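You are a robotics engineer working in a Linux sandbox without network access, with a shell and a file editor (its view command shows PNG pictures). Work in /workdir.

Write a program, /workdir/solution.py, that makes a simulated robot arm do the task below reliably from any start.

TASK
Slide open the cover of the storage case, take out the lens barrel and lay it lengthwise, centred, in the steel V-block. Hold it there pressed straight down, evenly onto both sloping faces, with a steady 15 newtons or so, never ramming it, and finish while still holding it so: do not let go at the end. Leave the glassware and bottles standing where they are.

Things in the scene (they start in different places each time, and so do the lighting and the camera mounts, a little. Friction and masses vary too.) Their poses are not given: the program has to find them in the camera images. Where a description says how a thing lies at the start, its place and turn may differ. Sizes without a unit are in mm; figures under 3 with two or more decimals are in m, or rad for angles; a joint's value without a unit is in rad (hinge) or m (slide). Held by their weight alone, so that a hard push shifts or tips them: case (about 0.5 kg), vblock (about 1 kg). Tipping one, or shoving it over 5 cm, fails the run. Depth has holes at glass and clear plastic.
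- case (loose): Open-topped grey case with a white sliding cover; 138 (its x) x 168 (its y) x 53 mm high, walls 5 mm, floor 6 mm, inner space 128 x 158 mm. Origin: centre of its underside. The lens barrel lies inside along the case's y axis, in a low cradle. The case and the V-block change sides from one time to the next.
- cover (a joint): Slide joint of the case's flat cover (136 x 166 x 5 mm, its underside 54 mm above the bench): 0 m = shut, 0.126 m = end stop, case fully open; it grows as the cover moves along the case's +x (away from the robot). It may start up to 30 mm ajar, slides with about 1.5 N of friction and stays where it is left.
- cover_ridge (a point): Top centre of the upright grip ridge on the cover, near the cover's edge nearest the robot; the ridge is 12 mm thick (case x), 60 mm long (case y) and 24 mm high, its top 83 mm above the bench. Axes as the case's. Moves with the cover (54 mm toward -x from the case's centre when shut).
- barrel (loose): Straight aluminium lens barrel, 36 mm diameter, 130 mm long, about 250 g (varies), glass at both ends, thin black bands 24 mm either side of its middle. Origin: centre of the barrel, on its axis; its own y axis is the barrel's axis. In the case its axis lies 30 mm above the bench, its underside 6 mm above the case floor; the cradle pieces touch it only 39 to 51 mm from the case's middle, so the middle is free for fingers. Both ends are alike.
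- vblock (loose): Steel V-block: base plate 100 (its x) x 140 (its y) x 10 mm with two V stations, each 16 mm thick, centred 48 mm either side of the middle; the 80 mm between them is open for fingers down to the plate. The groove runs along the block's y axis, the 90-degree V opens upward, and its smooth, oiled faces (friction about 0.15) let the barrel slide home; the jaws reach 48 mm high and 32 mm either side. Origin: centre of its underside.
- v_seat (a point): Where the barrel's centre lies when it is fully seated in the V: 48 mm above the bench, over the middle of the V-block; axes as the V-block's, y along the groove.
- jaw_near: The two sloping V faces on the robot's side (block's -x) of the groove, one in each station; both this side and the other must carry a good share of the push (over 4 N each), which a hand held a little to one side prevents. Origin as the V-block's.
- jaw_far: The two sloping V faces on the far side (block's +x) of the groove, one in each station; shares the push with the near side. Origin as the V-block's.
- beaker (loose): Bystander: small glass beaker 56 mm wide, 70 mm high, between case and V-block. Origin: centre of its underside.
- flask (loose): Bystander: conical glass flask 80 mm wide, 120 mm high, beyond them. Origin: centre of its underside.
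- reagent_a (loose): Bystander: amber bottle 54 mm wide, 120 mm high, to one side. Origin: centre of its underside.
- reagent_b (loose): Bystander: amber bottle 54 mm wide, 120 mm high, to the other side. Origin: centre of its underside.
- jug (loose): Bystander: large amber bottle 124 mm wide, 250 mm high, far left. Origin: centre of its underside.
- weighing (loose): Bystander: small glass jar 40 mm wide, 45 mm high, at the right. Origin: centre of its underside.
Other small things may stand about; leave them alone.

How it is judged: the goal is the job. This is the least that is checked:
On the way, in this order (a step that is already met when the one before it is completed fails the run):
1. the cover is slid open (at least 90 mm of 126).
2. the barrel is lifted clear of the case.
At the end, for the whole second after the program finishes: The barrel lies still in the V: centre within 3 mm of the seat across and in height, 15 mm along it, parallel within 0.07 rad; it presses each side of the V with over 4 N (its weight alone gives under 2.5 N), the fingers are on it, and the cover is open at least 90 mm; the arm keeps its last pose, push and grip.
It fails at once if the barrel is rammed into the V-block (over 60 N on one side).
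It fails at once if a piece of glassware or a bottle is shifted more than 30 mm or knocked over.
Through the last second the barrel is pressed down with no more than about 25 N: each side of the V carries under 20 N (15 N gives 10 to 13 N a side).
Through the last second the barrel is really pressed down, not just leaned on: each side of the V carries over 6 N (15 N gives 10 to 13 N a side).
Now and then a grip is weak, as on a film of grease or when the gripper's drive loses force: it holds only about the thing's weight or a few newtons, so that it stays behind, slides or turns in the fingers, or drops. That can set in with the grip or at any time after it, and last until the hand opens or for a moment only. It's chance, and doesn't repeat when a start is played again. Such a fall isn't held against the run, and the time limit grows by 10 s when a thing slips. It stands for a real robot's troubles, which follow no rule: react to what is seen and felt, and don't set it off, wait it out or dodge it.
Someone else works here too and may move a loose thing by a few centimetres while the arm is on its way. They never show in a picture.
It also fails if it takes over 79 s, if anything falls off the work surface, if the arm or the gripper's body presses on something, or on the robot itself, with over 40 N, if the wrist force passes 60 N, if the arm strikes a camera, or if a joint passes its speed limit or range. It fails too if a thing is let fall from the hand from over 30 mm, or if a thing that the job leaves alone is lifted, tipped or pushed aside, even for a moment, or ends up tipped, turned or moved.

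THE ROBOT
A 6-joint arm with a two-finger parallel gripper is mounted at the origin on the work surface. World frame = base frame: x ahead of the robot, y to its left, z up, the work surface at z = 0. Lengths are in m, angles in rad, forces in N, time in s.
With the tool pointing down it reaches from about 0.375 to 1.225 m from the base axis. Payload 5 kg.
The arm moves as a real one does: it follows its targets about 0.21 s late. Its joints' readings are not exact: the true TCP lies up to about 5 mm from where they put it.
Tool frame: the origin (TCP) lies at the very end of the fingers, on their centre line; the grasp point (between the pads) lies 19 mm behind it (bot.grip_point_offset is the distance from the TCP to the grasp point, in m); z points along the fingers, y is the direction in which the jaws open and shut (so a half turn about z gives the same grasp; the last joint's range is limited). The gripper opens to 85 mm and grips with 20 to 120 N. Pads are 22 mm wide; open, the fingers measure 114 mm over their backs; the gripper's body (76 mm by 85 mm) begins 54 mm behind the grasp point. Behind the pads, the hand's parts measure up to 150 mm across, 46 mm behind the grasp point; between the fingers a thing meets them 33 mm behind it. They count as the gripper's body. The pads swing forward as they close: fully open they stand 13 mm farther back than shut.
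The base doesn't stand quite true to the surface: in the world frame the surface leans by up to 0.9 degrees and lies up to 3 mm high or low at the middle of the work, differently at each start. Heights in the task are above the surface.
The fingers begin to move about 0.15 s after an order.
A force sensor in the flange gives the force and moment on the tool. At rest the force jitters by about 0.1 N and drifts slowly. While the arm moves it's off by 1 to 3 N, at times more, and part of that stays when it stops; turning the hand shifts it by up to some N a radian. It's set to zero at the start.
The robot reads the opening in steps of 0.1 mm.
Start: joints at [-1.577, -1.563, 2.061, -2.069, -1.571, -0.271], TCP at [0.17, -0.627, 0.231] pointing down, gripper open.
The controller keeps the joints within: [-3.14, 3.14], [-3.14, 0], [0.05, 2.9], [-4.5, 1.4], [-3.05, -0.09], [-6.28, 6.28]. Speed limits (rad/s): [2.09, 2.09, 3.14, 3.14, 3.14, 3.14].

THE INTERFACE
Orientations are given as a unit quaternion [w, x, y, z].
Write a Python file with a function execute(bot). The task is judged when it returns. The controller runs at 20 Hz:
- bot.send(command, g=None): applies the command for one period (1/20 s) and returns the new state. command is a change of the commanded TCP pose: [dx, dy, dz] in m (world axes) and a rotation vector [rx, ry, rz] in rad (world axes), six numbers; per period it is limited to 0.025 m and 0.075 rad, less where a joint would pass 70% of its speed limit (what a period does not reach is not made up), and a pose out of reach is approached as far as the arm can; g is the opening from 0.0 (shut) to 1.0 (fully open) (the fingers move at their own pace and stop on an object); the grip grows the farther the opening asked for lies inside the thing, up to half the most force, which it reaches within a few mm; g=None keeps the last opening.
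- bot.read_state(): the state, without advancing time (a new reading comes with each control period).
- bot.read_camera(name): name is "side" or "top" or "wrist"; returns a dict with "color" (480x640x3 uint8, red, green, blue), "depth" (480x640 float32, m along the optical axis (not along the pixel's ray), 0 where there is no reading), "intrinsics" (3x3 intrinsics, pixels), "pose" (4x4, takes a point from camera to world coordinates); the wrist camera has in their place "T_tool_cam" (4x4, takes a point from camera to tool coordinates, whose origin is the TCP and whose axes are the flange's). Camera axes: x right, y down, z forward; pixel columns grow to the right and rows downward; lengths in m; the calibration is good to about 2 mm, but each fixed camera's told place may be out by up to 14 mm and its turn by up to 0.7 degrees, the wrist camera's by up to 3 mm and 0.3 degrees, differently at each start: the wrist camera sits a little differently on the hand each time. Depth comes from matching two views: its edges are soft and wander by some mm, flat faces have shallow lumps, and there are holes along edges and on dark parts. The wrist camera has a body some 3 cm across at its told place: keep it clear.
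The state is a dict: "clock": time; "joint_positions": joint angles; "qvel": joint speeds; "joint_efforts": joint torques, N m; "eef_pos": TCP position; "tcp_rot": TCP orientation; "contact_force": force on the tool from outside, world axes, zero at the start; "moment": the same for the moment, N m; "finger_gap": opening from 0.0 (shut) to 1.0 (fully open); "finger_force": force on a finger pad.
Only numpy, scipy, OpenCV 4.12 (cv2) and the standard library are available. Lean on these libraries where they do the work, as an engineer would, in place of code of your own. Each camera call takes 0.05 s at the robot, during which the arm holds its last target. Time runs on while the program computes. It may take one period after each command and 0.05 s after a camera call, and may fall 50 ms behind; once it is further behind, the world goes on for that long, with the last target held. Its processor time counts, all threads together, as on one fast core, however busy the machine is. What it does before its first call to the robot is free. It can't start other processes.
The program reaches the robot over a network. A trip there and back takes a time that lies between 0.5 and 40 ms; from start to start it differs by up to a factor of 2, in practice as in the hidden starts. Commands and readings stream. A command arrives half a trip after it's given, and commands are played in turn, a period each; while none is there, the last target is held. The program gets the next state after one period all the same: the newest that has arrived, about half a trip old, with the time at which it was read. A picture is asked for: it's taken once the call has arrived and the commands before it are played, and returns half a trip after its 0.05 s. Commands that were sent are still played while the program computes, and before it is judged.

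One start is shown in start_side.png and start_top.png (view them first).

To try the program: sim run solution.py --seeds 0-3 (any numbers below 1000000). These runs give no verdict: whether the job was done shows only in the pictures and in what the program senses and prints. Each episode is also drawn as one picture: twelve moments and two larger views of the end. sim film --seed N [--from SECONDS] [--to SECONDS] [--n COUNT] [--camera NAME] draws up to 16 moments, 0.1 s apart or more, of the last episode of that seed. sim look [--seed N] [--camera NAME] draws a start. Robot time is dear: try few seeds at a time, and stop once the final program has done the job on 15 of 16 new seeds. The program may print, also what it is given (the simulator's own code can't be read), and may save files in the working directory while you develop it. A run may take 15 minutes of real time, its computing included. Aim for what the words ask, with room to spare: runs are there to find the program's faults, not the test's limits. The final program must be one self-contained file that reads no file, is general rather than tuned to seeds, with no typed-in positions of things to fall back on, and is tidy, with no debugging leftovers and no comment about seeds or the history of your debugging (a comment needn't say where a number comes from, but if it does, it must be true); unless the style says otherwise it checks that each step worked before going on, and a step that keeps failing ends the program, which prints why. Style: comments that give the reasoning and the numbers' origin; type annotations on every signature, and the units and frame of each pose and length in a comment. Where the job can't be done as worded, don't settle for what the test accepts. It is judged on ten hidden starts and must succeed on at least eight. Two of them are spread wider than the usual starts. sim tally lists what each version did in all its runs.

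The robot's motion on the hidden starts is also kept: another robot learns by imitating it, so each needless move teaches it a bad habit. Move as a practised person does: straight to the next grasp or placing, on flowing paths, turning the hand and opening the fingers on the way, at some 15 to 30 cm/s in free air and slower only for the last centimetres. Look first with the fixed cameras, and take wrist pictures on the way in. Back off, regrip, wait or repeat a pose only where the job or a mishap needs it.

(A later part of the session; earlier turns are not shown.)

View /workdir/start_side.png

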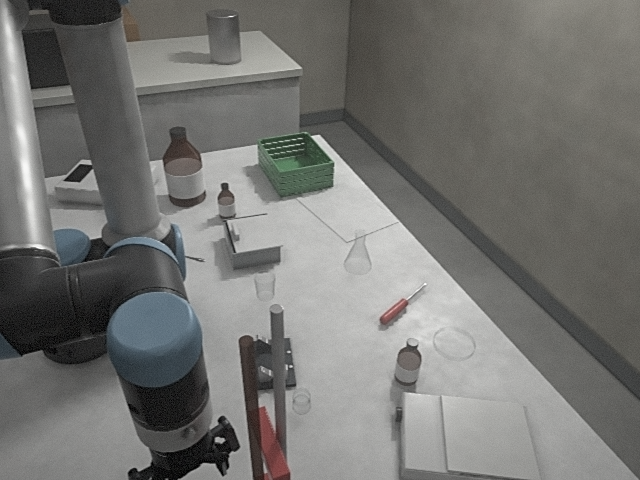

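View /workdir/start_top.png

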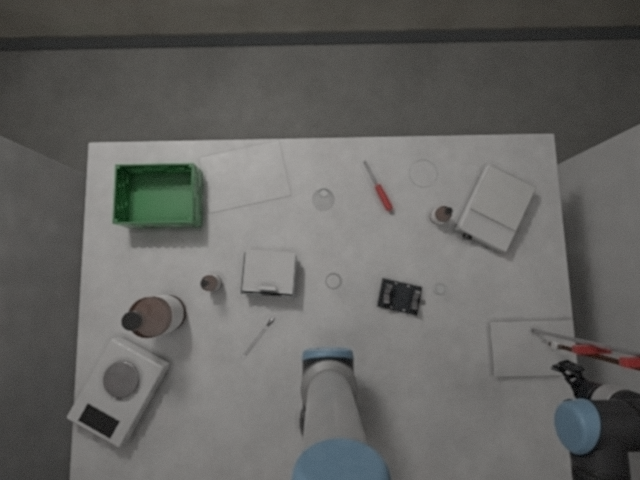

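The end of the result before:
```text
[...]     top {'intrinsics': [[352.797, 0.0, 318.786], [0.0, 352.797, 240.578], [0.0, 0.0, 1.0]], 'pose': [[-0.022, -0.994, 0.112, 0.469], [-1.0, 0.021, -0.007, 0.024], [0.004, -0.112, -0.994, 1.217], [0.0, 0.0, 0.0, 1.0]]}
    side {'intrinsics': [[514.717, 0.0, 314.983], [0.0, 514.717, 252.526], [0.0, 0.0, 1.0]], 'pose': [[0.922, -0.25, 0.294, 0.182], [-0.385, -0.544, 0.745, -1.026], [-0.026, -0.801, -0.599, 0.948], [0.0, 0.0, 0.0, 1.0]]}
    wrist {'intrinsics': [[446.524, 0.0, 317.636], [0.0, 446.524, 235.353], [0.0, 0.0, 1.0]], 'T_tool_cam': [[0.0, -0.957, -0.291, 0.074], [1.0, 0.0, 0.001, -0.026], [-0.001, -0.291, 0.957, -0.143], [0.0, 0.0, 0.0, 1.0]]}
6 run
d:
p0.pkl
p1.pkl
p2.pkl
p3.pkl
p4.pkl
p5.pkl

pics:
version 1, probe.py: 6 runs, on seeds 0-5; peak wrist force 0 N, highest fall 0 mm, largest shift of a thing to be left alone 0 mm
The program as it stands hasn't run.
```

```bash
cd /workdir; cat > u.py <<'E'
import numpy as np, pickle, cv2
from scipy.spatial.transform import Rotation as R
def cloud(im,T=None):
    K=im['intrinsics'];d=im['depth'];T=im['pose'] if T is None else T
    v,u=np.mgrid[:480,:640]
    p=np.stack([(u-K[0,2])/K[0,0]*d,(v-K[1,2])/K[1,1]*d,d],-1)
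    return p@T[:3,:3].T+T[:3,3], d>0
def hcol(z,ok,lo=-.01,hi=.1):
    c=cv2.applyColorMap(np.clip((z-lo)/(hi-lo)*255,0,255).astype(np.uint8),cv2.COLORMAP_TURBO);c[~ok]=0;return c
E
python3 - <<'E'
from u import *
rows=[]
for i in range(6):
    o=pickle.load(open(f'd/p{i}.pkl','rb'));im=o['top'];P,ok=cloud(im)
    a=im['color'][130:370,130:530,::-1];b=hcol(P[...,2],ok)[130:370,130:530]
    rows.append(cv2.resize(np.hstack([a,b]),None,fx=2,fy=2,interpolation=cv2.INTER_NEAREST))
cv2.imwrite('a.png',np.vstack(rows[:3]));cv2.imwrite('b.png',np.vstack(rows[3:]))
rows=[]
for i in (0,1):
    o=pickle.load(open(f'd/p{i}.pkl','rb'));im=o['side'];P,ok=cloud(im)
    rows.append(np.hstack([im['color'][...,::-1],hcol(P[...,2],ok,0,.5),o['wrist']['color'][...,::-1]]))
cv2.imwrite('c.png',np.vstack(rows))
E
```

View /workdir/a.png

View /workdir/b.png

View /workdir/c.png

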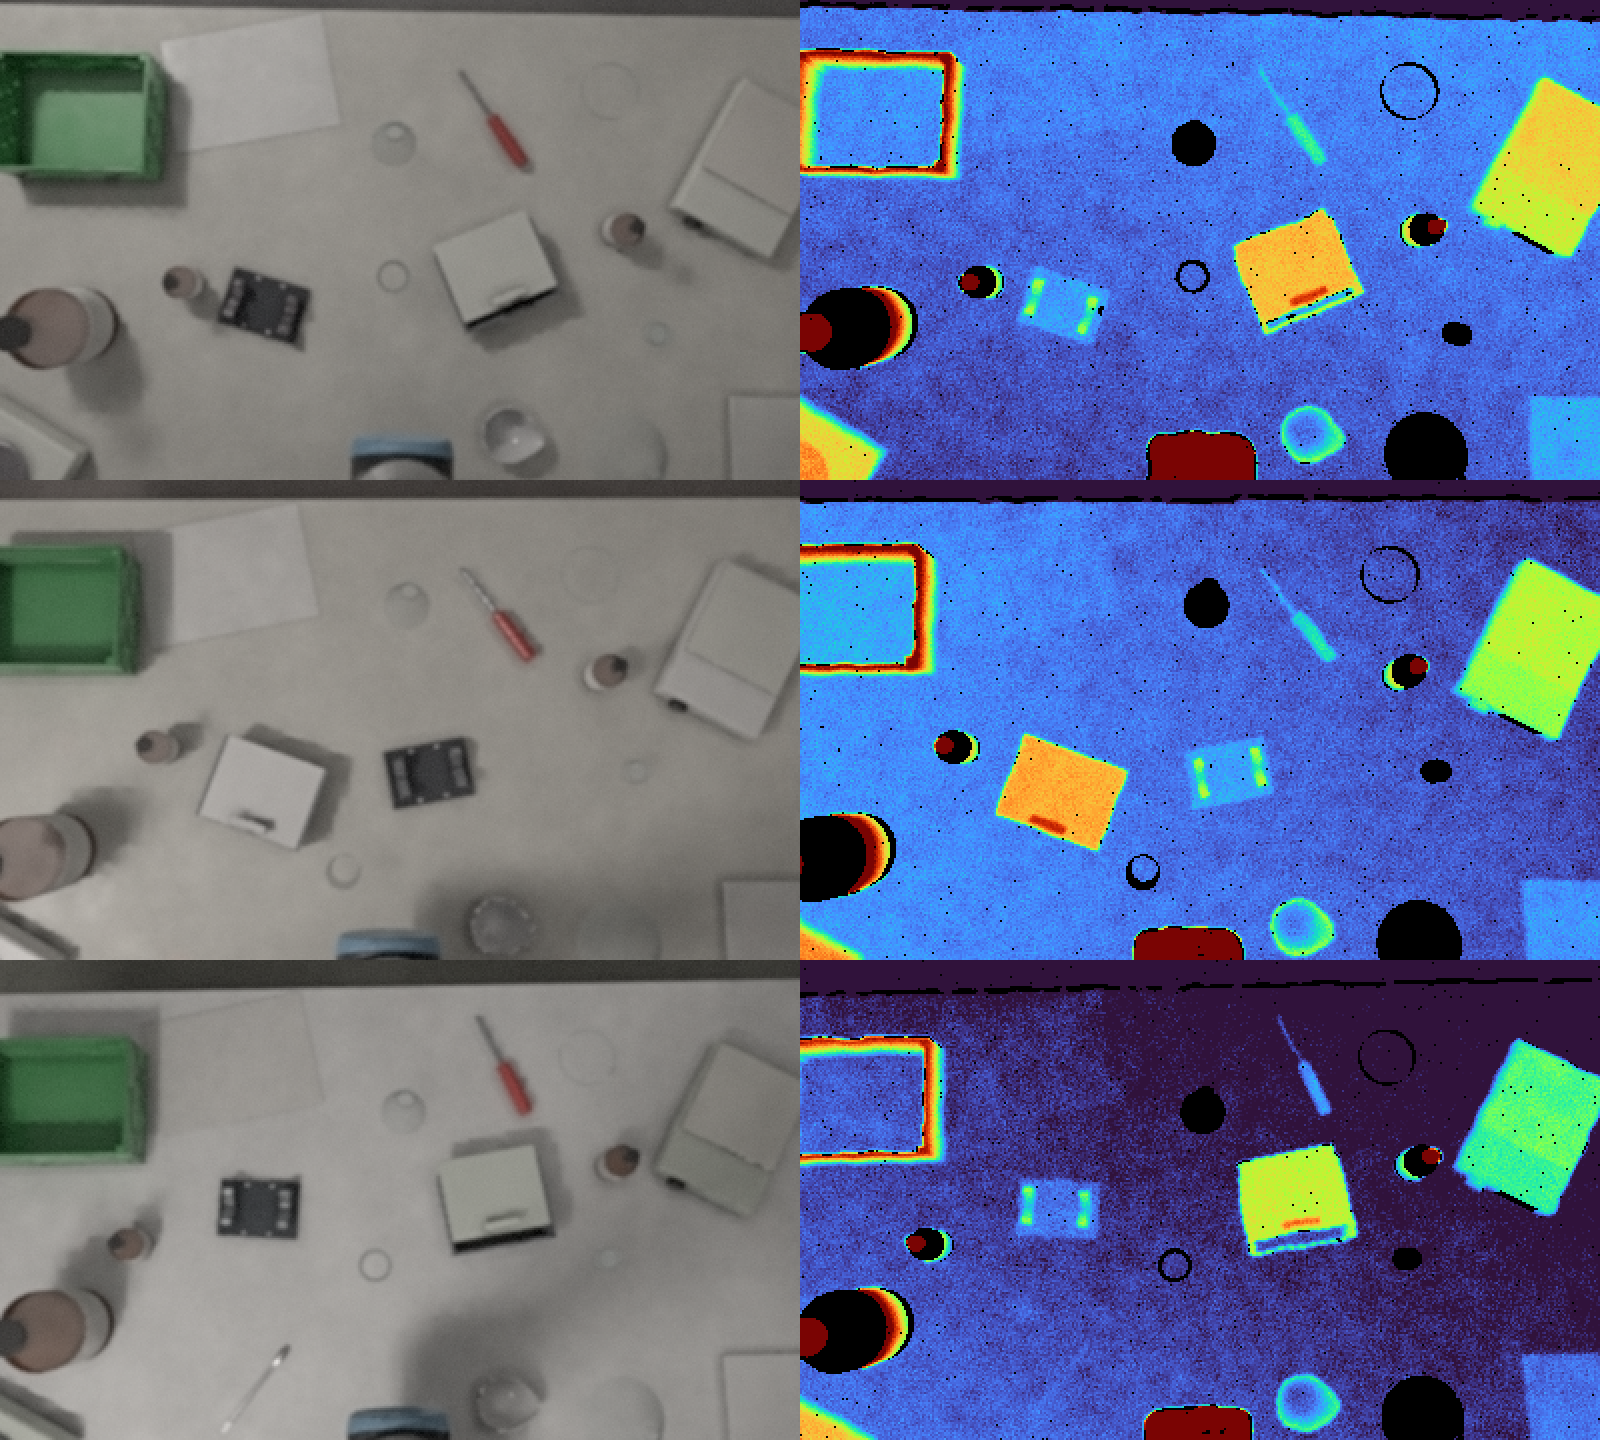

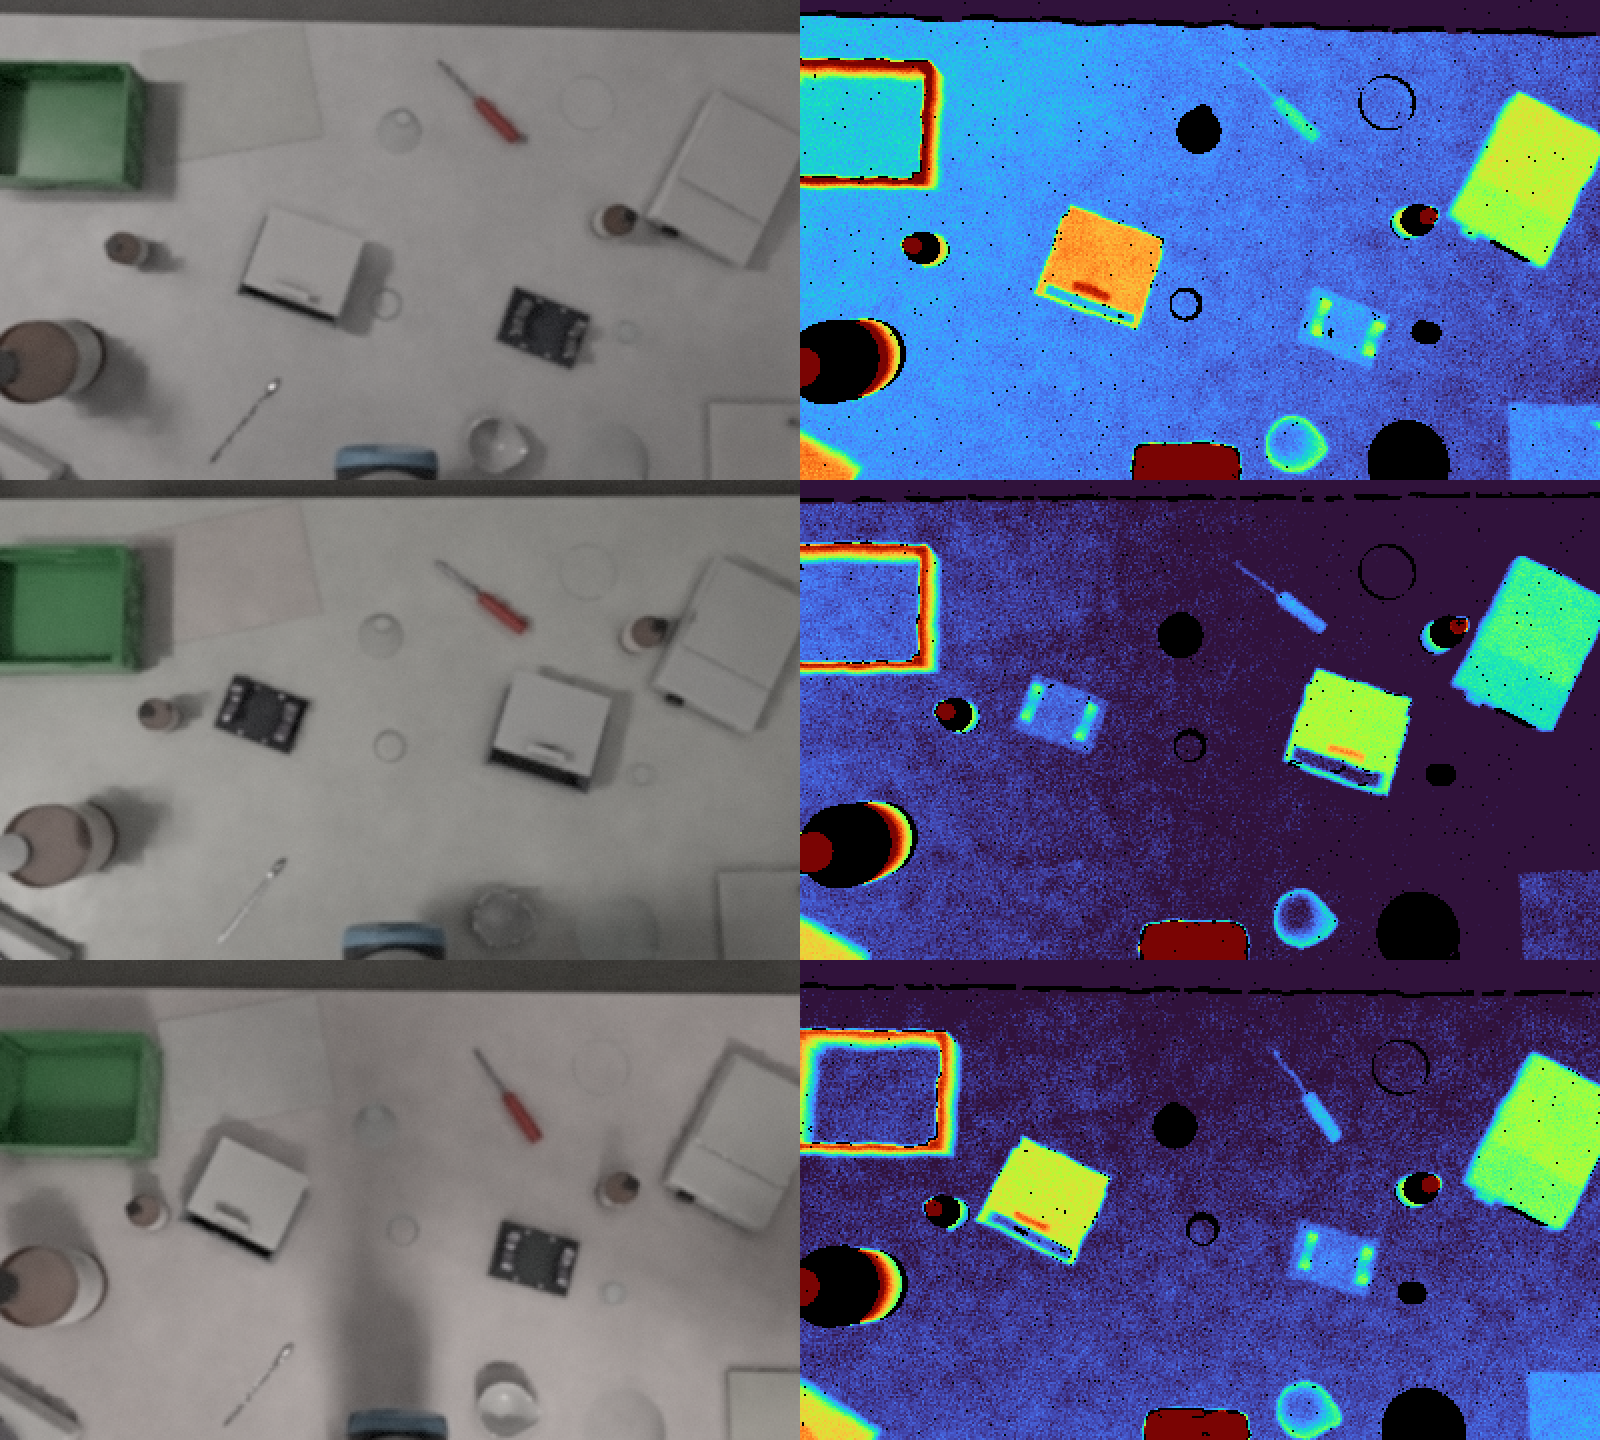

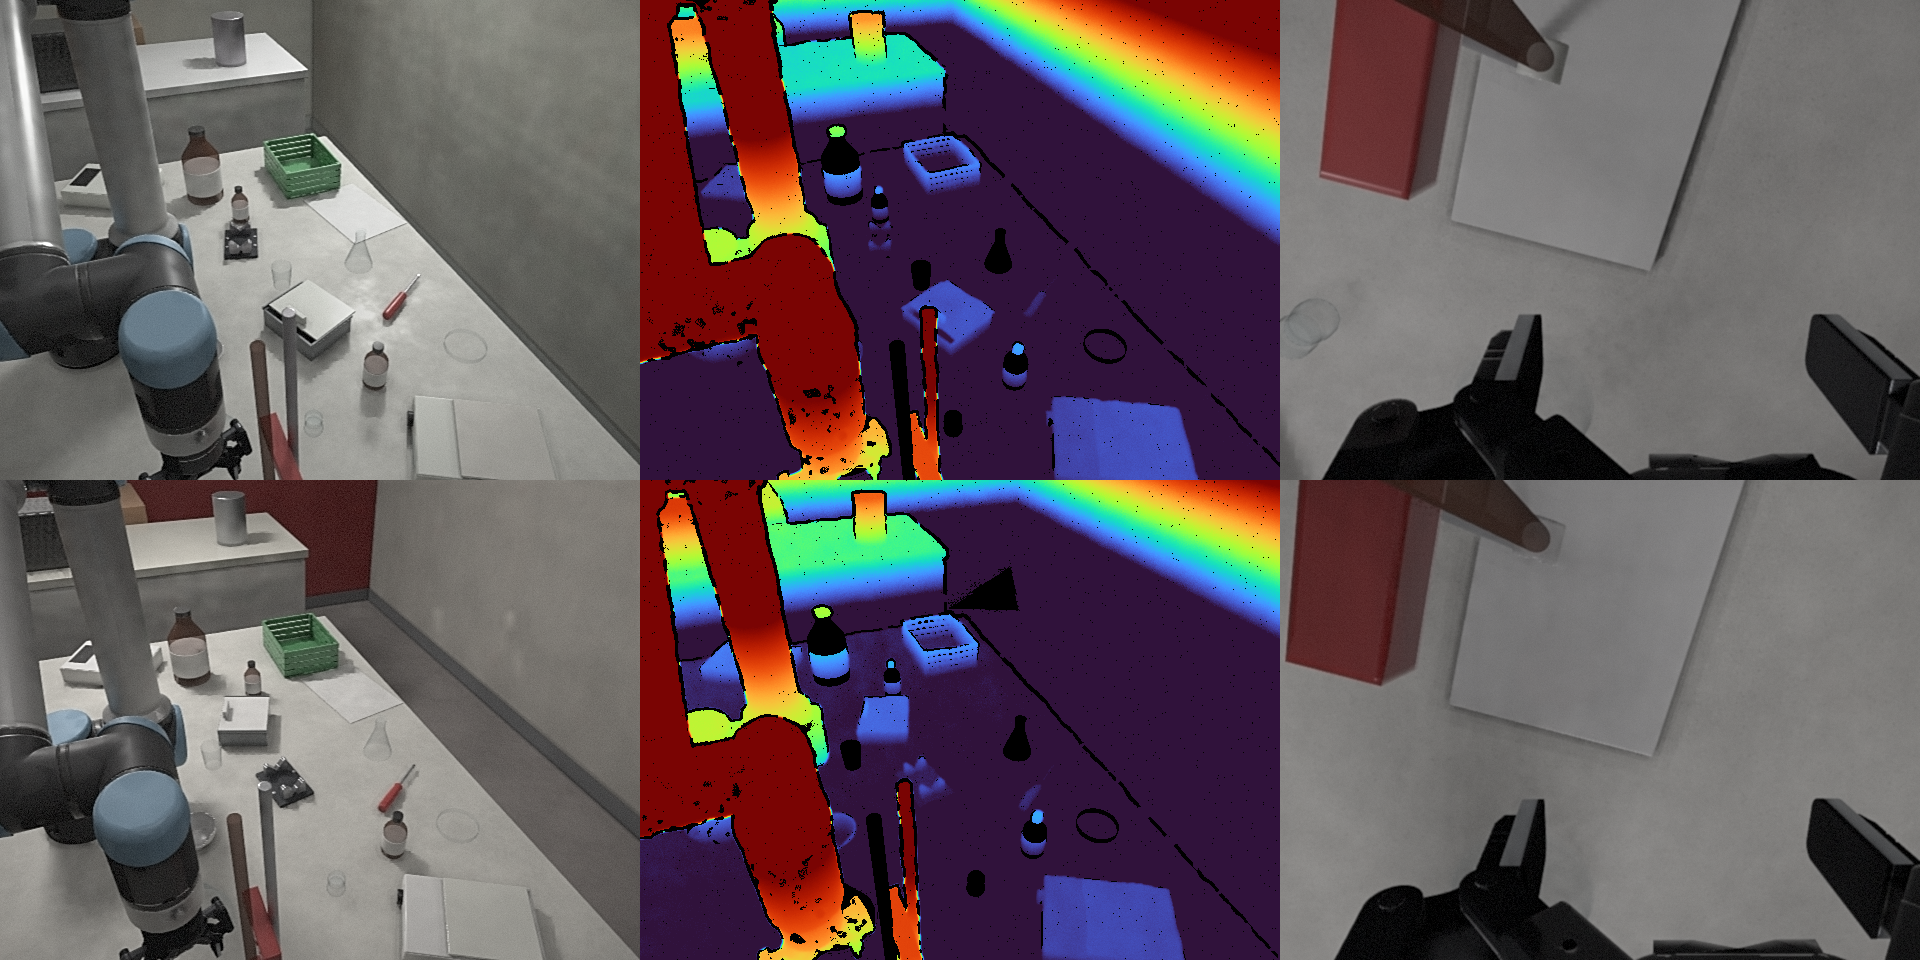

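```bash
cd /workdir; python3 - <<'E'
from u import *
ims=[]
for i in (0,1,2):
    o=pickle.load(open(f'd/p{i}.pkl','rb'))
    s=o['s'];T=np.eye(4);T[:3,:3]=R.from_quat(s['tcp_rot'],scalar_first=True).as_matrix();T[:3,3]=s['eef_pos']
    print(T.round(3),(T@o['wrist']['T_tool_cam'])[:3,3])
    pts=[]
    for c in ('top','side','wrist'):
        P,ok=cloud(o[c],T@o[c]['T_tool_cam'] if c=='wrist' else None);pts.append(P[ok])
    P=np.vstack(pts);P=P[np.argsort(P[:,2])]
    H=np.full((900,600),-1.)
    r=((.9-P[:,1])/.002).astype(int);c=((P[:,0]+.1)/.002).astype(int)
    m=(r>=0)&(r<900)&(c>=0)&(c<600)&(P[:,2]<.75)
    H[r[m],c[m]]=P[m,2]
    H=cv2.dilate(H,np.ones((2,2)))
    im=hcol(H,H>-.1,0,.7)
    for x in np.arange(0,1.1,.1): cv2.line(im,(int((x+.1)/.002),0),(int((x+.1)/.002),900),(90,90,90));cv2.putText(im,'%.1f'%x,(int((x+.1)/.002),12),0,.4,(255,255,255))
    for y in np.arange(-.8,.9,.1): cv2.line(im,(0,int((.9-y)/.002)),(600,int((.9-y)/.002)),(90,90,90));cv2.putText(im,'%.1f'%y,(0,int((.9-y)/.002)),0,.4,(255,255,255))
    ims.append(im[::1])
    for z in np.arange(.05,.7,.08):
        m=(P[:,2]>z)&(P[:,2]<z+.08)&(P[:,0]>.285)&(P[:,0]<.5)&(P[:,1]<-.45)&(P[:,1]>-.85)
        if m.sum()>10: print(round(z,2),m.sum(),np.percentile(P[m,:2],[1,99],axis=0).round(3).tolist())
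cv2.imwrite('a.png',np.hstack(ims))
E
```

View /workdir/a.png

```text
[[ 0.262 -0.965 -0.     0.17 ]
 [-0.965 -0.262 -0.    -0.627]
 [ 0.     0.    -1.     0.231]
 [ 0.     0.     0.     1.   ]] [ 0.21402986 -0.69185082  0.37447547]
0.05 70 [[0.286, -0.7], [0.388, -0.457]]
0.13 44 [[0.286, -0.703], [0.367, -0.451]]
0.21 70 [[0.285, -0.698], [0.355, -0.509]]
0.29 22 [[0.285, -0.7], [0.372, -0.457]]
0.37 38 [[0.286, -0.688], [0.353, -0.508]]
0.45 25 [[0.285, -0.685], [0.324, -0.58]]
0.53 13 [[0.286, -0.68], [0.303, -0.638]]
[[ 0.262 -0.965 -0.     0.17 ]
 [-0.965 -0.262 -0.    -0.627]
 [ 0.     0.    -1.     0.231]
 [ 0.     0.     0.     1.   ]] [ 0.21402934 -0.69185024  0.37447244]
0.05 105 [[0.285, -0.703], [0.42, -0.469]]
0.13 78 [[0.285, -0.698], [0.352, -0.489]]
0.21 84 [[0.285, -0.698], [0.317, -0.521]]
0.29 58 [[0.285, -0.703], [0.304, -0.578]]
0.37 46 [[0.285, -0.703], [0.318, -0.502]]
0.45 43 [[0.286, -0.696], [0.306, -0.558]]
0.53 39 [[0.285, -0.704], [0.292, -0.648]]
[[ 0.262 -0.965 -0.     0.17 ]
 [-0.965 -0.262 -0.    -0.627]
 [ 0.     0.    -1.     0.231]
 [ 0.     0.     0.     1.   ]] [ 0.2140289  -0.69185219  0.37447592]
0.05 66 [[0.312, -0.697], [0.406, -0.455]]
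0.13 64 [[0.286, -0.692], [0.36, -0.465]]
0.21 44 [[0.285, -0.653], [0.339, -0.519]]
0.29 36 [[0.291, -0.7], [0.352, -0.465]]
0.37 192 [[0.285, -0.723], [0.331, -0.517]]
0.45 361 [[0.285, -0.711], [0.316, -0.601]]
0.53 567 [[0.285, -0.71], [0.3, -0.666]]
0.61 220 [[0.286, -0.71], [0.298, -0.69]]
```

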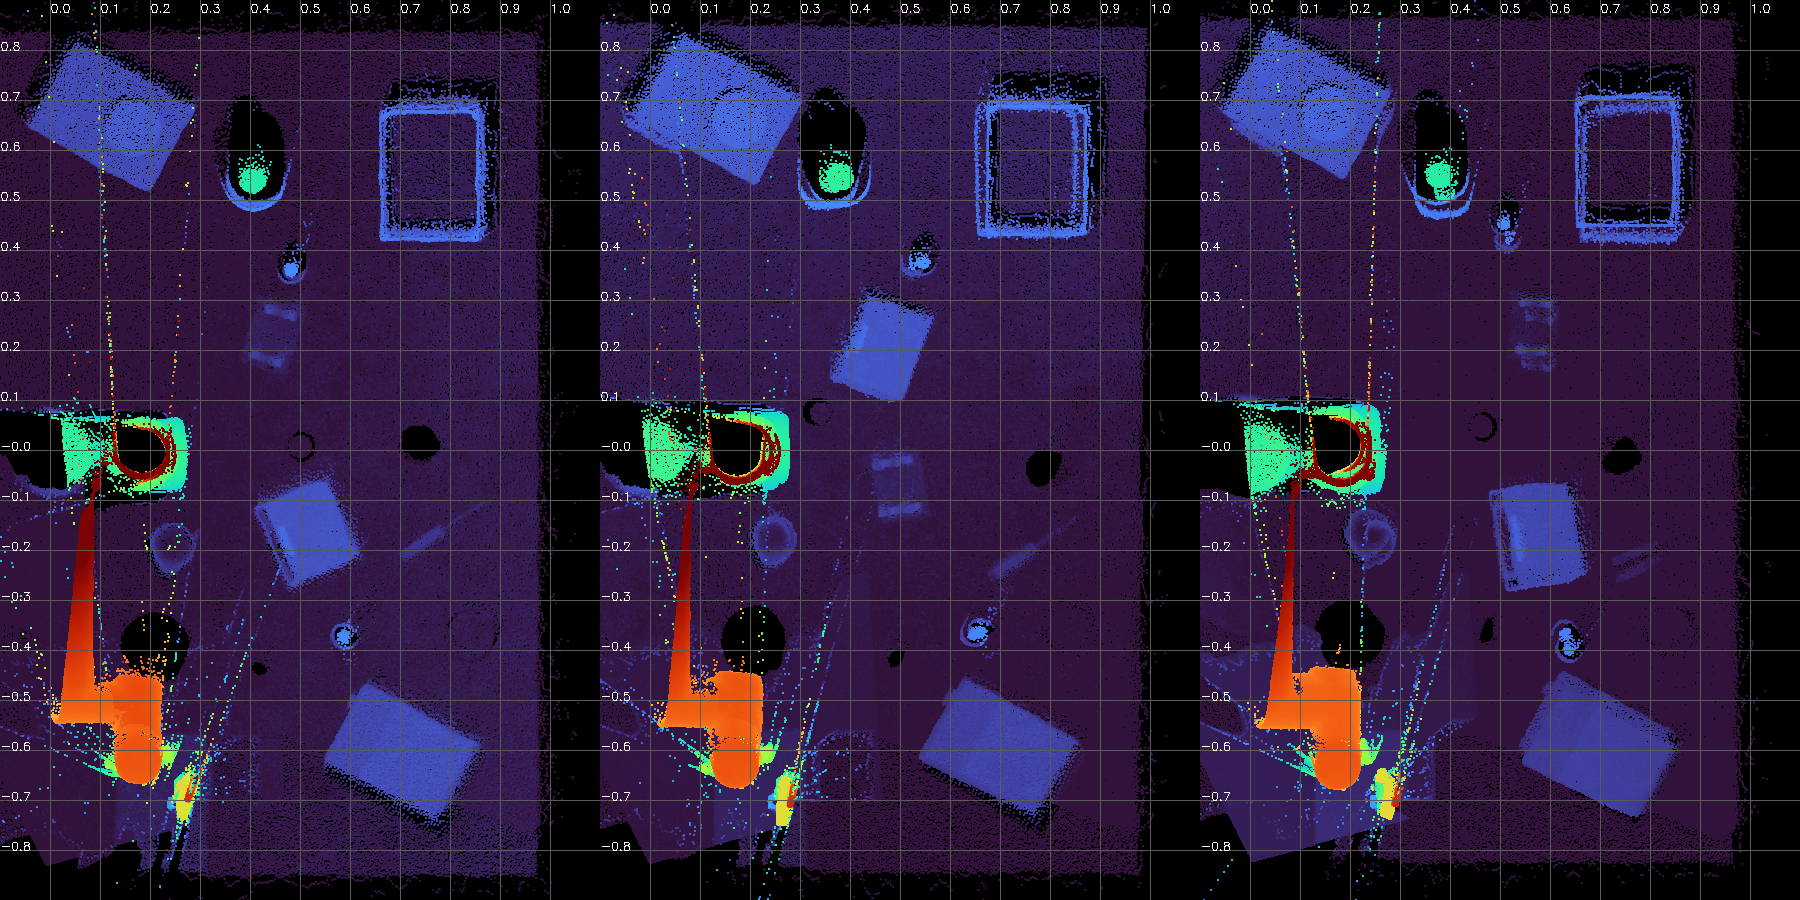

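```bash
cd /workdir; python3 - <<'E'
from u import *
ims=[]
for i in range(6):
    o=pickle.load(open(f'd/p{i}.pkl','rb'))
    w=o['wrist'];print(w['T_tool_cam'][:3].round(4).tolist())
    K=w['intrinsics'];Ti=np.linalg.inv(w['T_tool_cam'])
    c=(255*(w['color'][...,::-1]/255.)**.5).astype(np.uint8)
    c=cv2.resize(c[290:480,180:640],None,fx=2,fy=2,interpolation=cv2.INTER_CUBIC)
    for x in(-.011,.011):
      for y in(-.0425,.0425):
        for z in (-.0132,-.0507):
          p=K@(Ti@[x,y,z,1])[:3];p=p[:2]/p[2]
          cv2.circle(c,(int((p[0]-180+.5)*2),int((p[1]-290+.5)*2)),3,(0,0,255),-1)
    ims.append(c)
cv2.imwrite('a.png',np.vstack([np.hstack(ims[i:i+2]) for i in(0,2,4)]))
o=pickle.load(open(f'd/p0.pkl','rb'))
s=o['s'];T=np.eye(4);T[:3,:3]=R.from_quat(s['tcp_rot'],scalar_first=True).as_matrix();T[:3,3]=s['eef_pos']
P,ok=cloud(o['wrist'],T@o['wrist']['T_tool_cam'])
cv2.imwrite('b.png',np.hstack([hcol(P[...,2],ok,0,.35),cv2.resize(o['top']['color'][300:460,480:640,::-1],(480,480))]))
print(P[100,100],P[180,100],P[20,100],P[20,60])
E
```

View /workdir/a.png

View /workdir/b.png

```text
[[0.0005, -0.9568, -0.2908, 0.0737], [1.0, 0.0003, 0.0008, -0.0255], [-0.0007, -0.2908, 0.9568, -0.1431]]
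[[0.0005, -0.9568, -0.2908, 0.0737], [1.0, 0.0003, 0.0008, -0.0255], [-0.0007, -0.2908, 0.9568, -0.1431]]
[[0.0005, -0.9568, -0.2908, 0.0737], [1.0, 0.0003, 0.0008, -0.0255], [-0.0007, -0.2908, 0.9568, -0.1431]]
[[0.0005, -0.9568, -0.2908, 0.0737], [1.0, 0.0003, 0.0008, -0.0255], [-0.0007, -0.2908, 0.9568, -0.1431]]
[[0.0005, -0.9568, -0.2908, 0.0737], [1.0, 0.0003, 0.0008, -0.0255], [-0.0007, -0.2908, 0.9568, -0.1431]]
[[0.0005, -0.9568, -0.2908, 0.0737], [1.0, 0.0003, 0.0008, -0.0255], [-0.0007, -0.2908, 0.9568, -0.1431]]
[ 0.25953209 -0.67942141  0.27315993] [ 0.2567715  -0.66228466  0.27448265] [ 0.26098945 -0.69524719  0.27428953] [ 0.21402986 -0.69185082  0.37447547]
```

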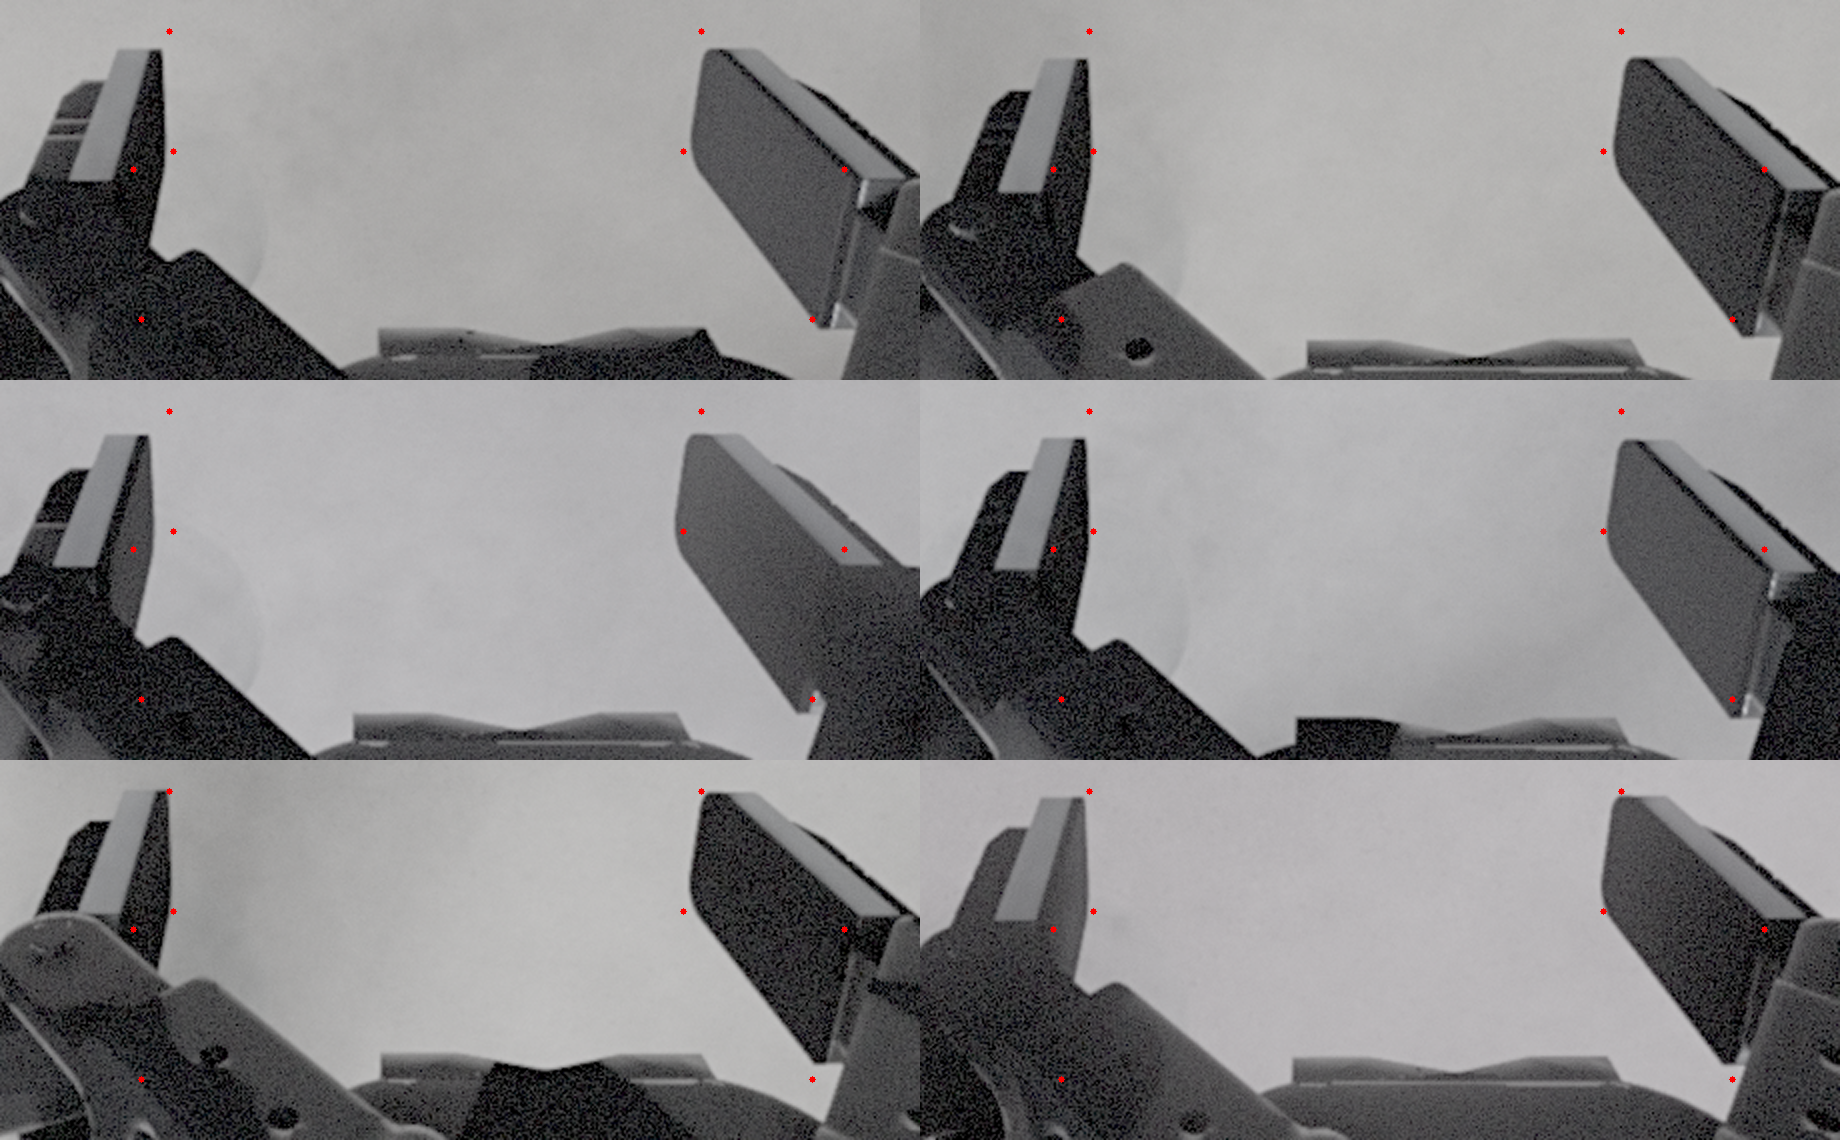

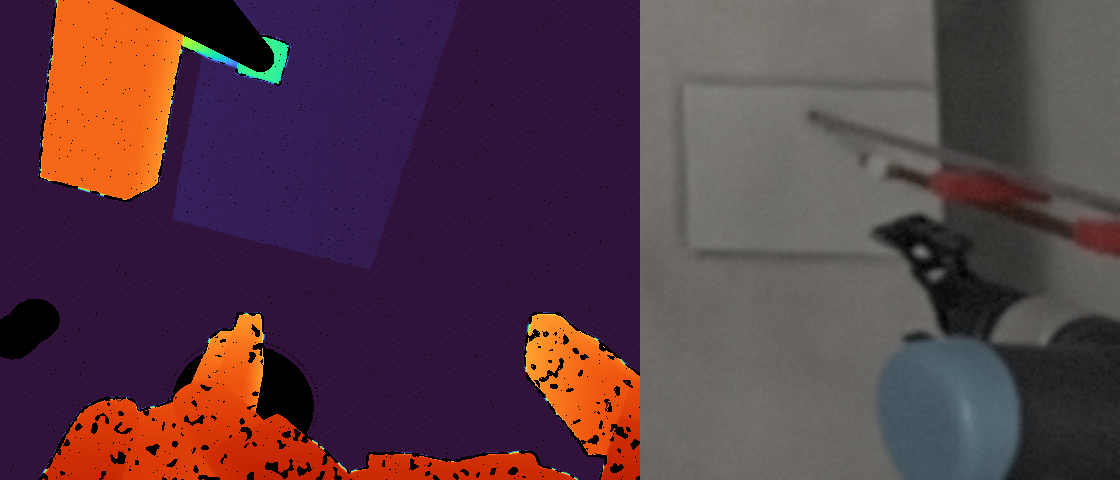

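```bash
cd /workdir; cat > per0.py <<'E'
import numpy as np, cv2, pickle, glob, time
from scipy.spatial.transform import Rotation as R
def cloud(im,T,step):
    K=im['intrinsics'];d=im['depth'][::step,::step]
    v,u=np.nonzero(d>0);z=d[v,u]
    p=np.stack([(u*step-K[0,2])/K[0,0]*z,(v*step-K[1,2])/K[1,1]*z,z],-1)
    return p@T[:3,:3].T+T[:3,3]
def plane(P):
    P=P[np.abs(P[:,2])<.04];P=P[::max(1,len(P)//3000)]
    A=np.c_[P[:,:2],np.ones(len(P))];c=np.array([0,0,np.median(P[:,2])])
    for tol in(.02,.01,.006,.004):
        m=np.abs(P[:,2]-A@c)<tol;c=np.linalg.lstsq(A[m],P[m,2],rcond=None)[0]
    return c
CELL=.004
def hmap(P,lo,hi):
    n=np.ceil((hi-lo)/CELL).astype(int);ij=np.floor((P[:,:2]-lo)/CELL).astype(int)
    m=((ij>=0)&(ij<n)).all(1);H=np.full(n,-1,np.float32);np.maximum.at(H,tuple(ij[m].T),P[m,2]);return H
def box(x,y,cx,cy,hx,hy): return (np.abs(x-cx)<hx)&(np.abs(y-cy)<hy)
def cover(x,y):
    r=box(x,y,-.054,0,.006,.028)
    return [(box(x,y,0,0,.066,.081)&~box(x,y,-.054,0,.012,.036),.05,.067,1),(r,.068,.095,.5),(box(x,y,.02,0,.066,.101)&~box(x,y,0,0,.072,.088),-.02,.045,1)]
def vb(x,y):
    y=np.abs(y);x=np.abs(x)
    return [(box(x,y,0,0,.046,.034),.005,.018,1),(box(x,y,.02,.048,.012,.008),.022,.056,1),(box(x,y,0,0,.066,.086)&~box(x,y,0,0,.054,.074),-.02,.005,1)]
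def match(P,lo,hi,f,yaws):
    H=hmap(P,lo,hi);g=np.arange(-30,31)*CELL;X,Y=np.meshgrid(g,g,indexing='ij');best=(-9,)
    L=[np.where(H<-.5,0,np.where((H>a)&(H<b),1,-1)).astype(np.float32) for _,a,b,_ in f(X,Y)]
    for w in yaws:
        c,s=np.cos(w),np.sin(w);ls=f(c*X+s*Y,-s*X+c*Y)
        S=sum(cv2.filter2D(l,-1,(m*(k/m.sum())).astype(np.float32),borderType=cv2.BORDER_CONSTANT) for l,(m,_,_,k) in zip(L,ls))/sum(l[3] for l in ls)
        i=np.unravel_index(S.argmax(),S.shape)
        if S[i]>best[0]:best=(S[i],*(lo+(np.array(i)+.5)*CELL),w)
    return np.array(best)
def top(im):
    P=cloud(im,im['pose'],1);P=P[(P[:,0]>.25)&(P[:,0]<.95)&(np.abs(P[:,1])<.6)]
    c=plane(P);P[:,2]-=P[:,:2]@c[:2]+c[2]
    lo,hi=np.array([.25,-.6]),np.array([.95,.6]);y=np.arange(-.9,.91,.1)
    return match(P,lo,hi,cover,y),match(P,lo,hi,vb,y)
def execute(bot):
    s=bot.read_state();log=[];pics=[]
    t0=bot.read_camera('top');w0=bot.read_camera('wrist');C,V=top(t0);print(C,V)
    pos=s['eef_pos'].copy();Rm=R.from_quat(s['tcp_rot'],scalar_first=True)
    y0=np.arctan2(-Rm.as_matrix()[1,1],-Rm.as_matrix()[0,1]);base=np.r_[pos,y0];cmd=base.copy();goal=base.copy();sub=[];st={'t':0}
    def add(g,T,delay=0):
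        nonlocal goal
        sub.append((np.array(g)-goal,st['t']+delay,T));goal=np.array(g)
    def tick(g=None):
        nonlocal cmd
        st['t']+=.05;n=base.copy()
        for d,t,T in sub:
            u=np.clip((st['t']-t)/T,0,1);n+=d*u**3*(10-15*u+6*u*u)
        d=n-cmd;cmd=n;s=bot.send([*d[:3],0,0,d[3]],g);log.append((cmd.copy(),s))
    def run(T,g=None):
        for _ in range(round(T/.05)):tick(g)
    def pic(tag,cam='wrist'):
        a=bot.read_state();im=bot.read_camera(cam);b=bot.read_state();pics.append((tag,im,a,b,len(log)))
    rx,ry=C[1]-.041*np.cos(C[3]),C[2]-.041*np.sin(C[3])
    add([.17,-.4,.231,y0],1.6);add([rx,ry,.2,C[3]],3.4,.6)
    run(3.0,.62);pic('m');run(.3);pic('m');run(1.5);pic('c20');pic('t','top')
    add([rx,ry,.12,C[3]],1);run(.5);pic('m');run(1.2);pic('c12')
    add([rx,ry,.17,C[3]],.8);add([V[1],V[2],.17,V[3]],2.4,.4);run(.9);pic('m');run(1.2);pic('m');run(1.5);pic('v17')
    add([V[1],V[2],.1,V[3]],1);run(1.7);pic('v10')
    pickle.dump(dict(log=log,pics=pics,C=C,V=V,w0=w0,top=t0),open(f"d/h{len(glob.glob('d/h*'))}.pkl",'wb'))
E
python3 - <<'E'
from per0 import *
for i in range(6):
    o=pickle.load(open(f'd/p{i}.pkl','rb'));t=time.process_time();print([a.round(3) for a in top(o['top'])],time.process_time()-t)
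E
sim run per0.py --seeds 0-1
```

```text
[array([ 0.873,  0.524, -0.162,  0.4  ]), array([ 0.917,  0.444,  0.23 , -0.3  ])] 2.103792564
[array([ 0.87 ,  0.472,  0.206, -0.3  ]), array([ 0.929,  0.5  , -0.07 ,  0.1  ])] 1.7627262439999996
[array([ 0.834,  0.584, -0.154,  0.1  ]), array([ 0.894,  0.568,  0.25 , -0.   ])] 1.7485309560000006
[array([ 0.885,  0.552,  0.142, -0.3  ]), array([ 0.893,  0.448, -0.27 , -0.4  ])] 1.970465410000001
[array([ 0.811,  0.564, -0.274, -0.3  ]), array([ 0.927,  0.588,  0.218, -0.4  ])] 1.9281872730000007
[array([ 0.834,  0.588,  0.254, -0.4  ]), array([ 0.889,  0.484, -0.23 , -0.2  ])] 1.7883372929999997
seed 0: ran (15.23 s, 1.22 s of it while the program computed)
  peaks (forces smoothed over 0.04 s; joint_speed as a share of its limit): {'wrist_N': 1.86, 'joint_speed': 0.6}
  printed:
    [ 0.87016743  0.472       0.206      -0.3       ] [ 0.92900372  0.5        -0.07        0.1       ]
seed 1: ran (14.46 s, 0.56 s of it while the program computed)
  peaks (forces smoothed over 0.04 s; joint_speed as a share of its limit): {'wrist_N': 1.62, 'joint_speed': 0.28}
  printed:
    [ 0.83362758  0.584      -0.154       0.1       ] [ 8.93794954e-01  5.68000000e-01  2.50000000e-01 -2.22044605e-16]
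seed 0 drawn, picture: /workdir/pics/film_8_0.png
seed 1 drawn, picture: /workdir/pics/film_8_1.png
2 run
```

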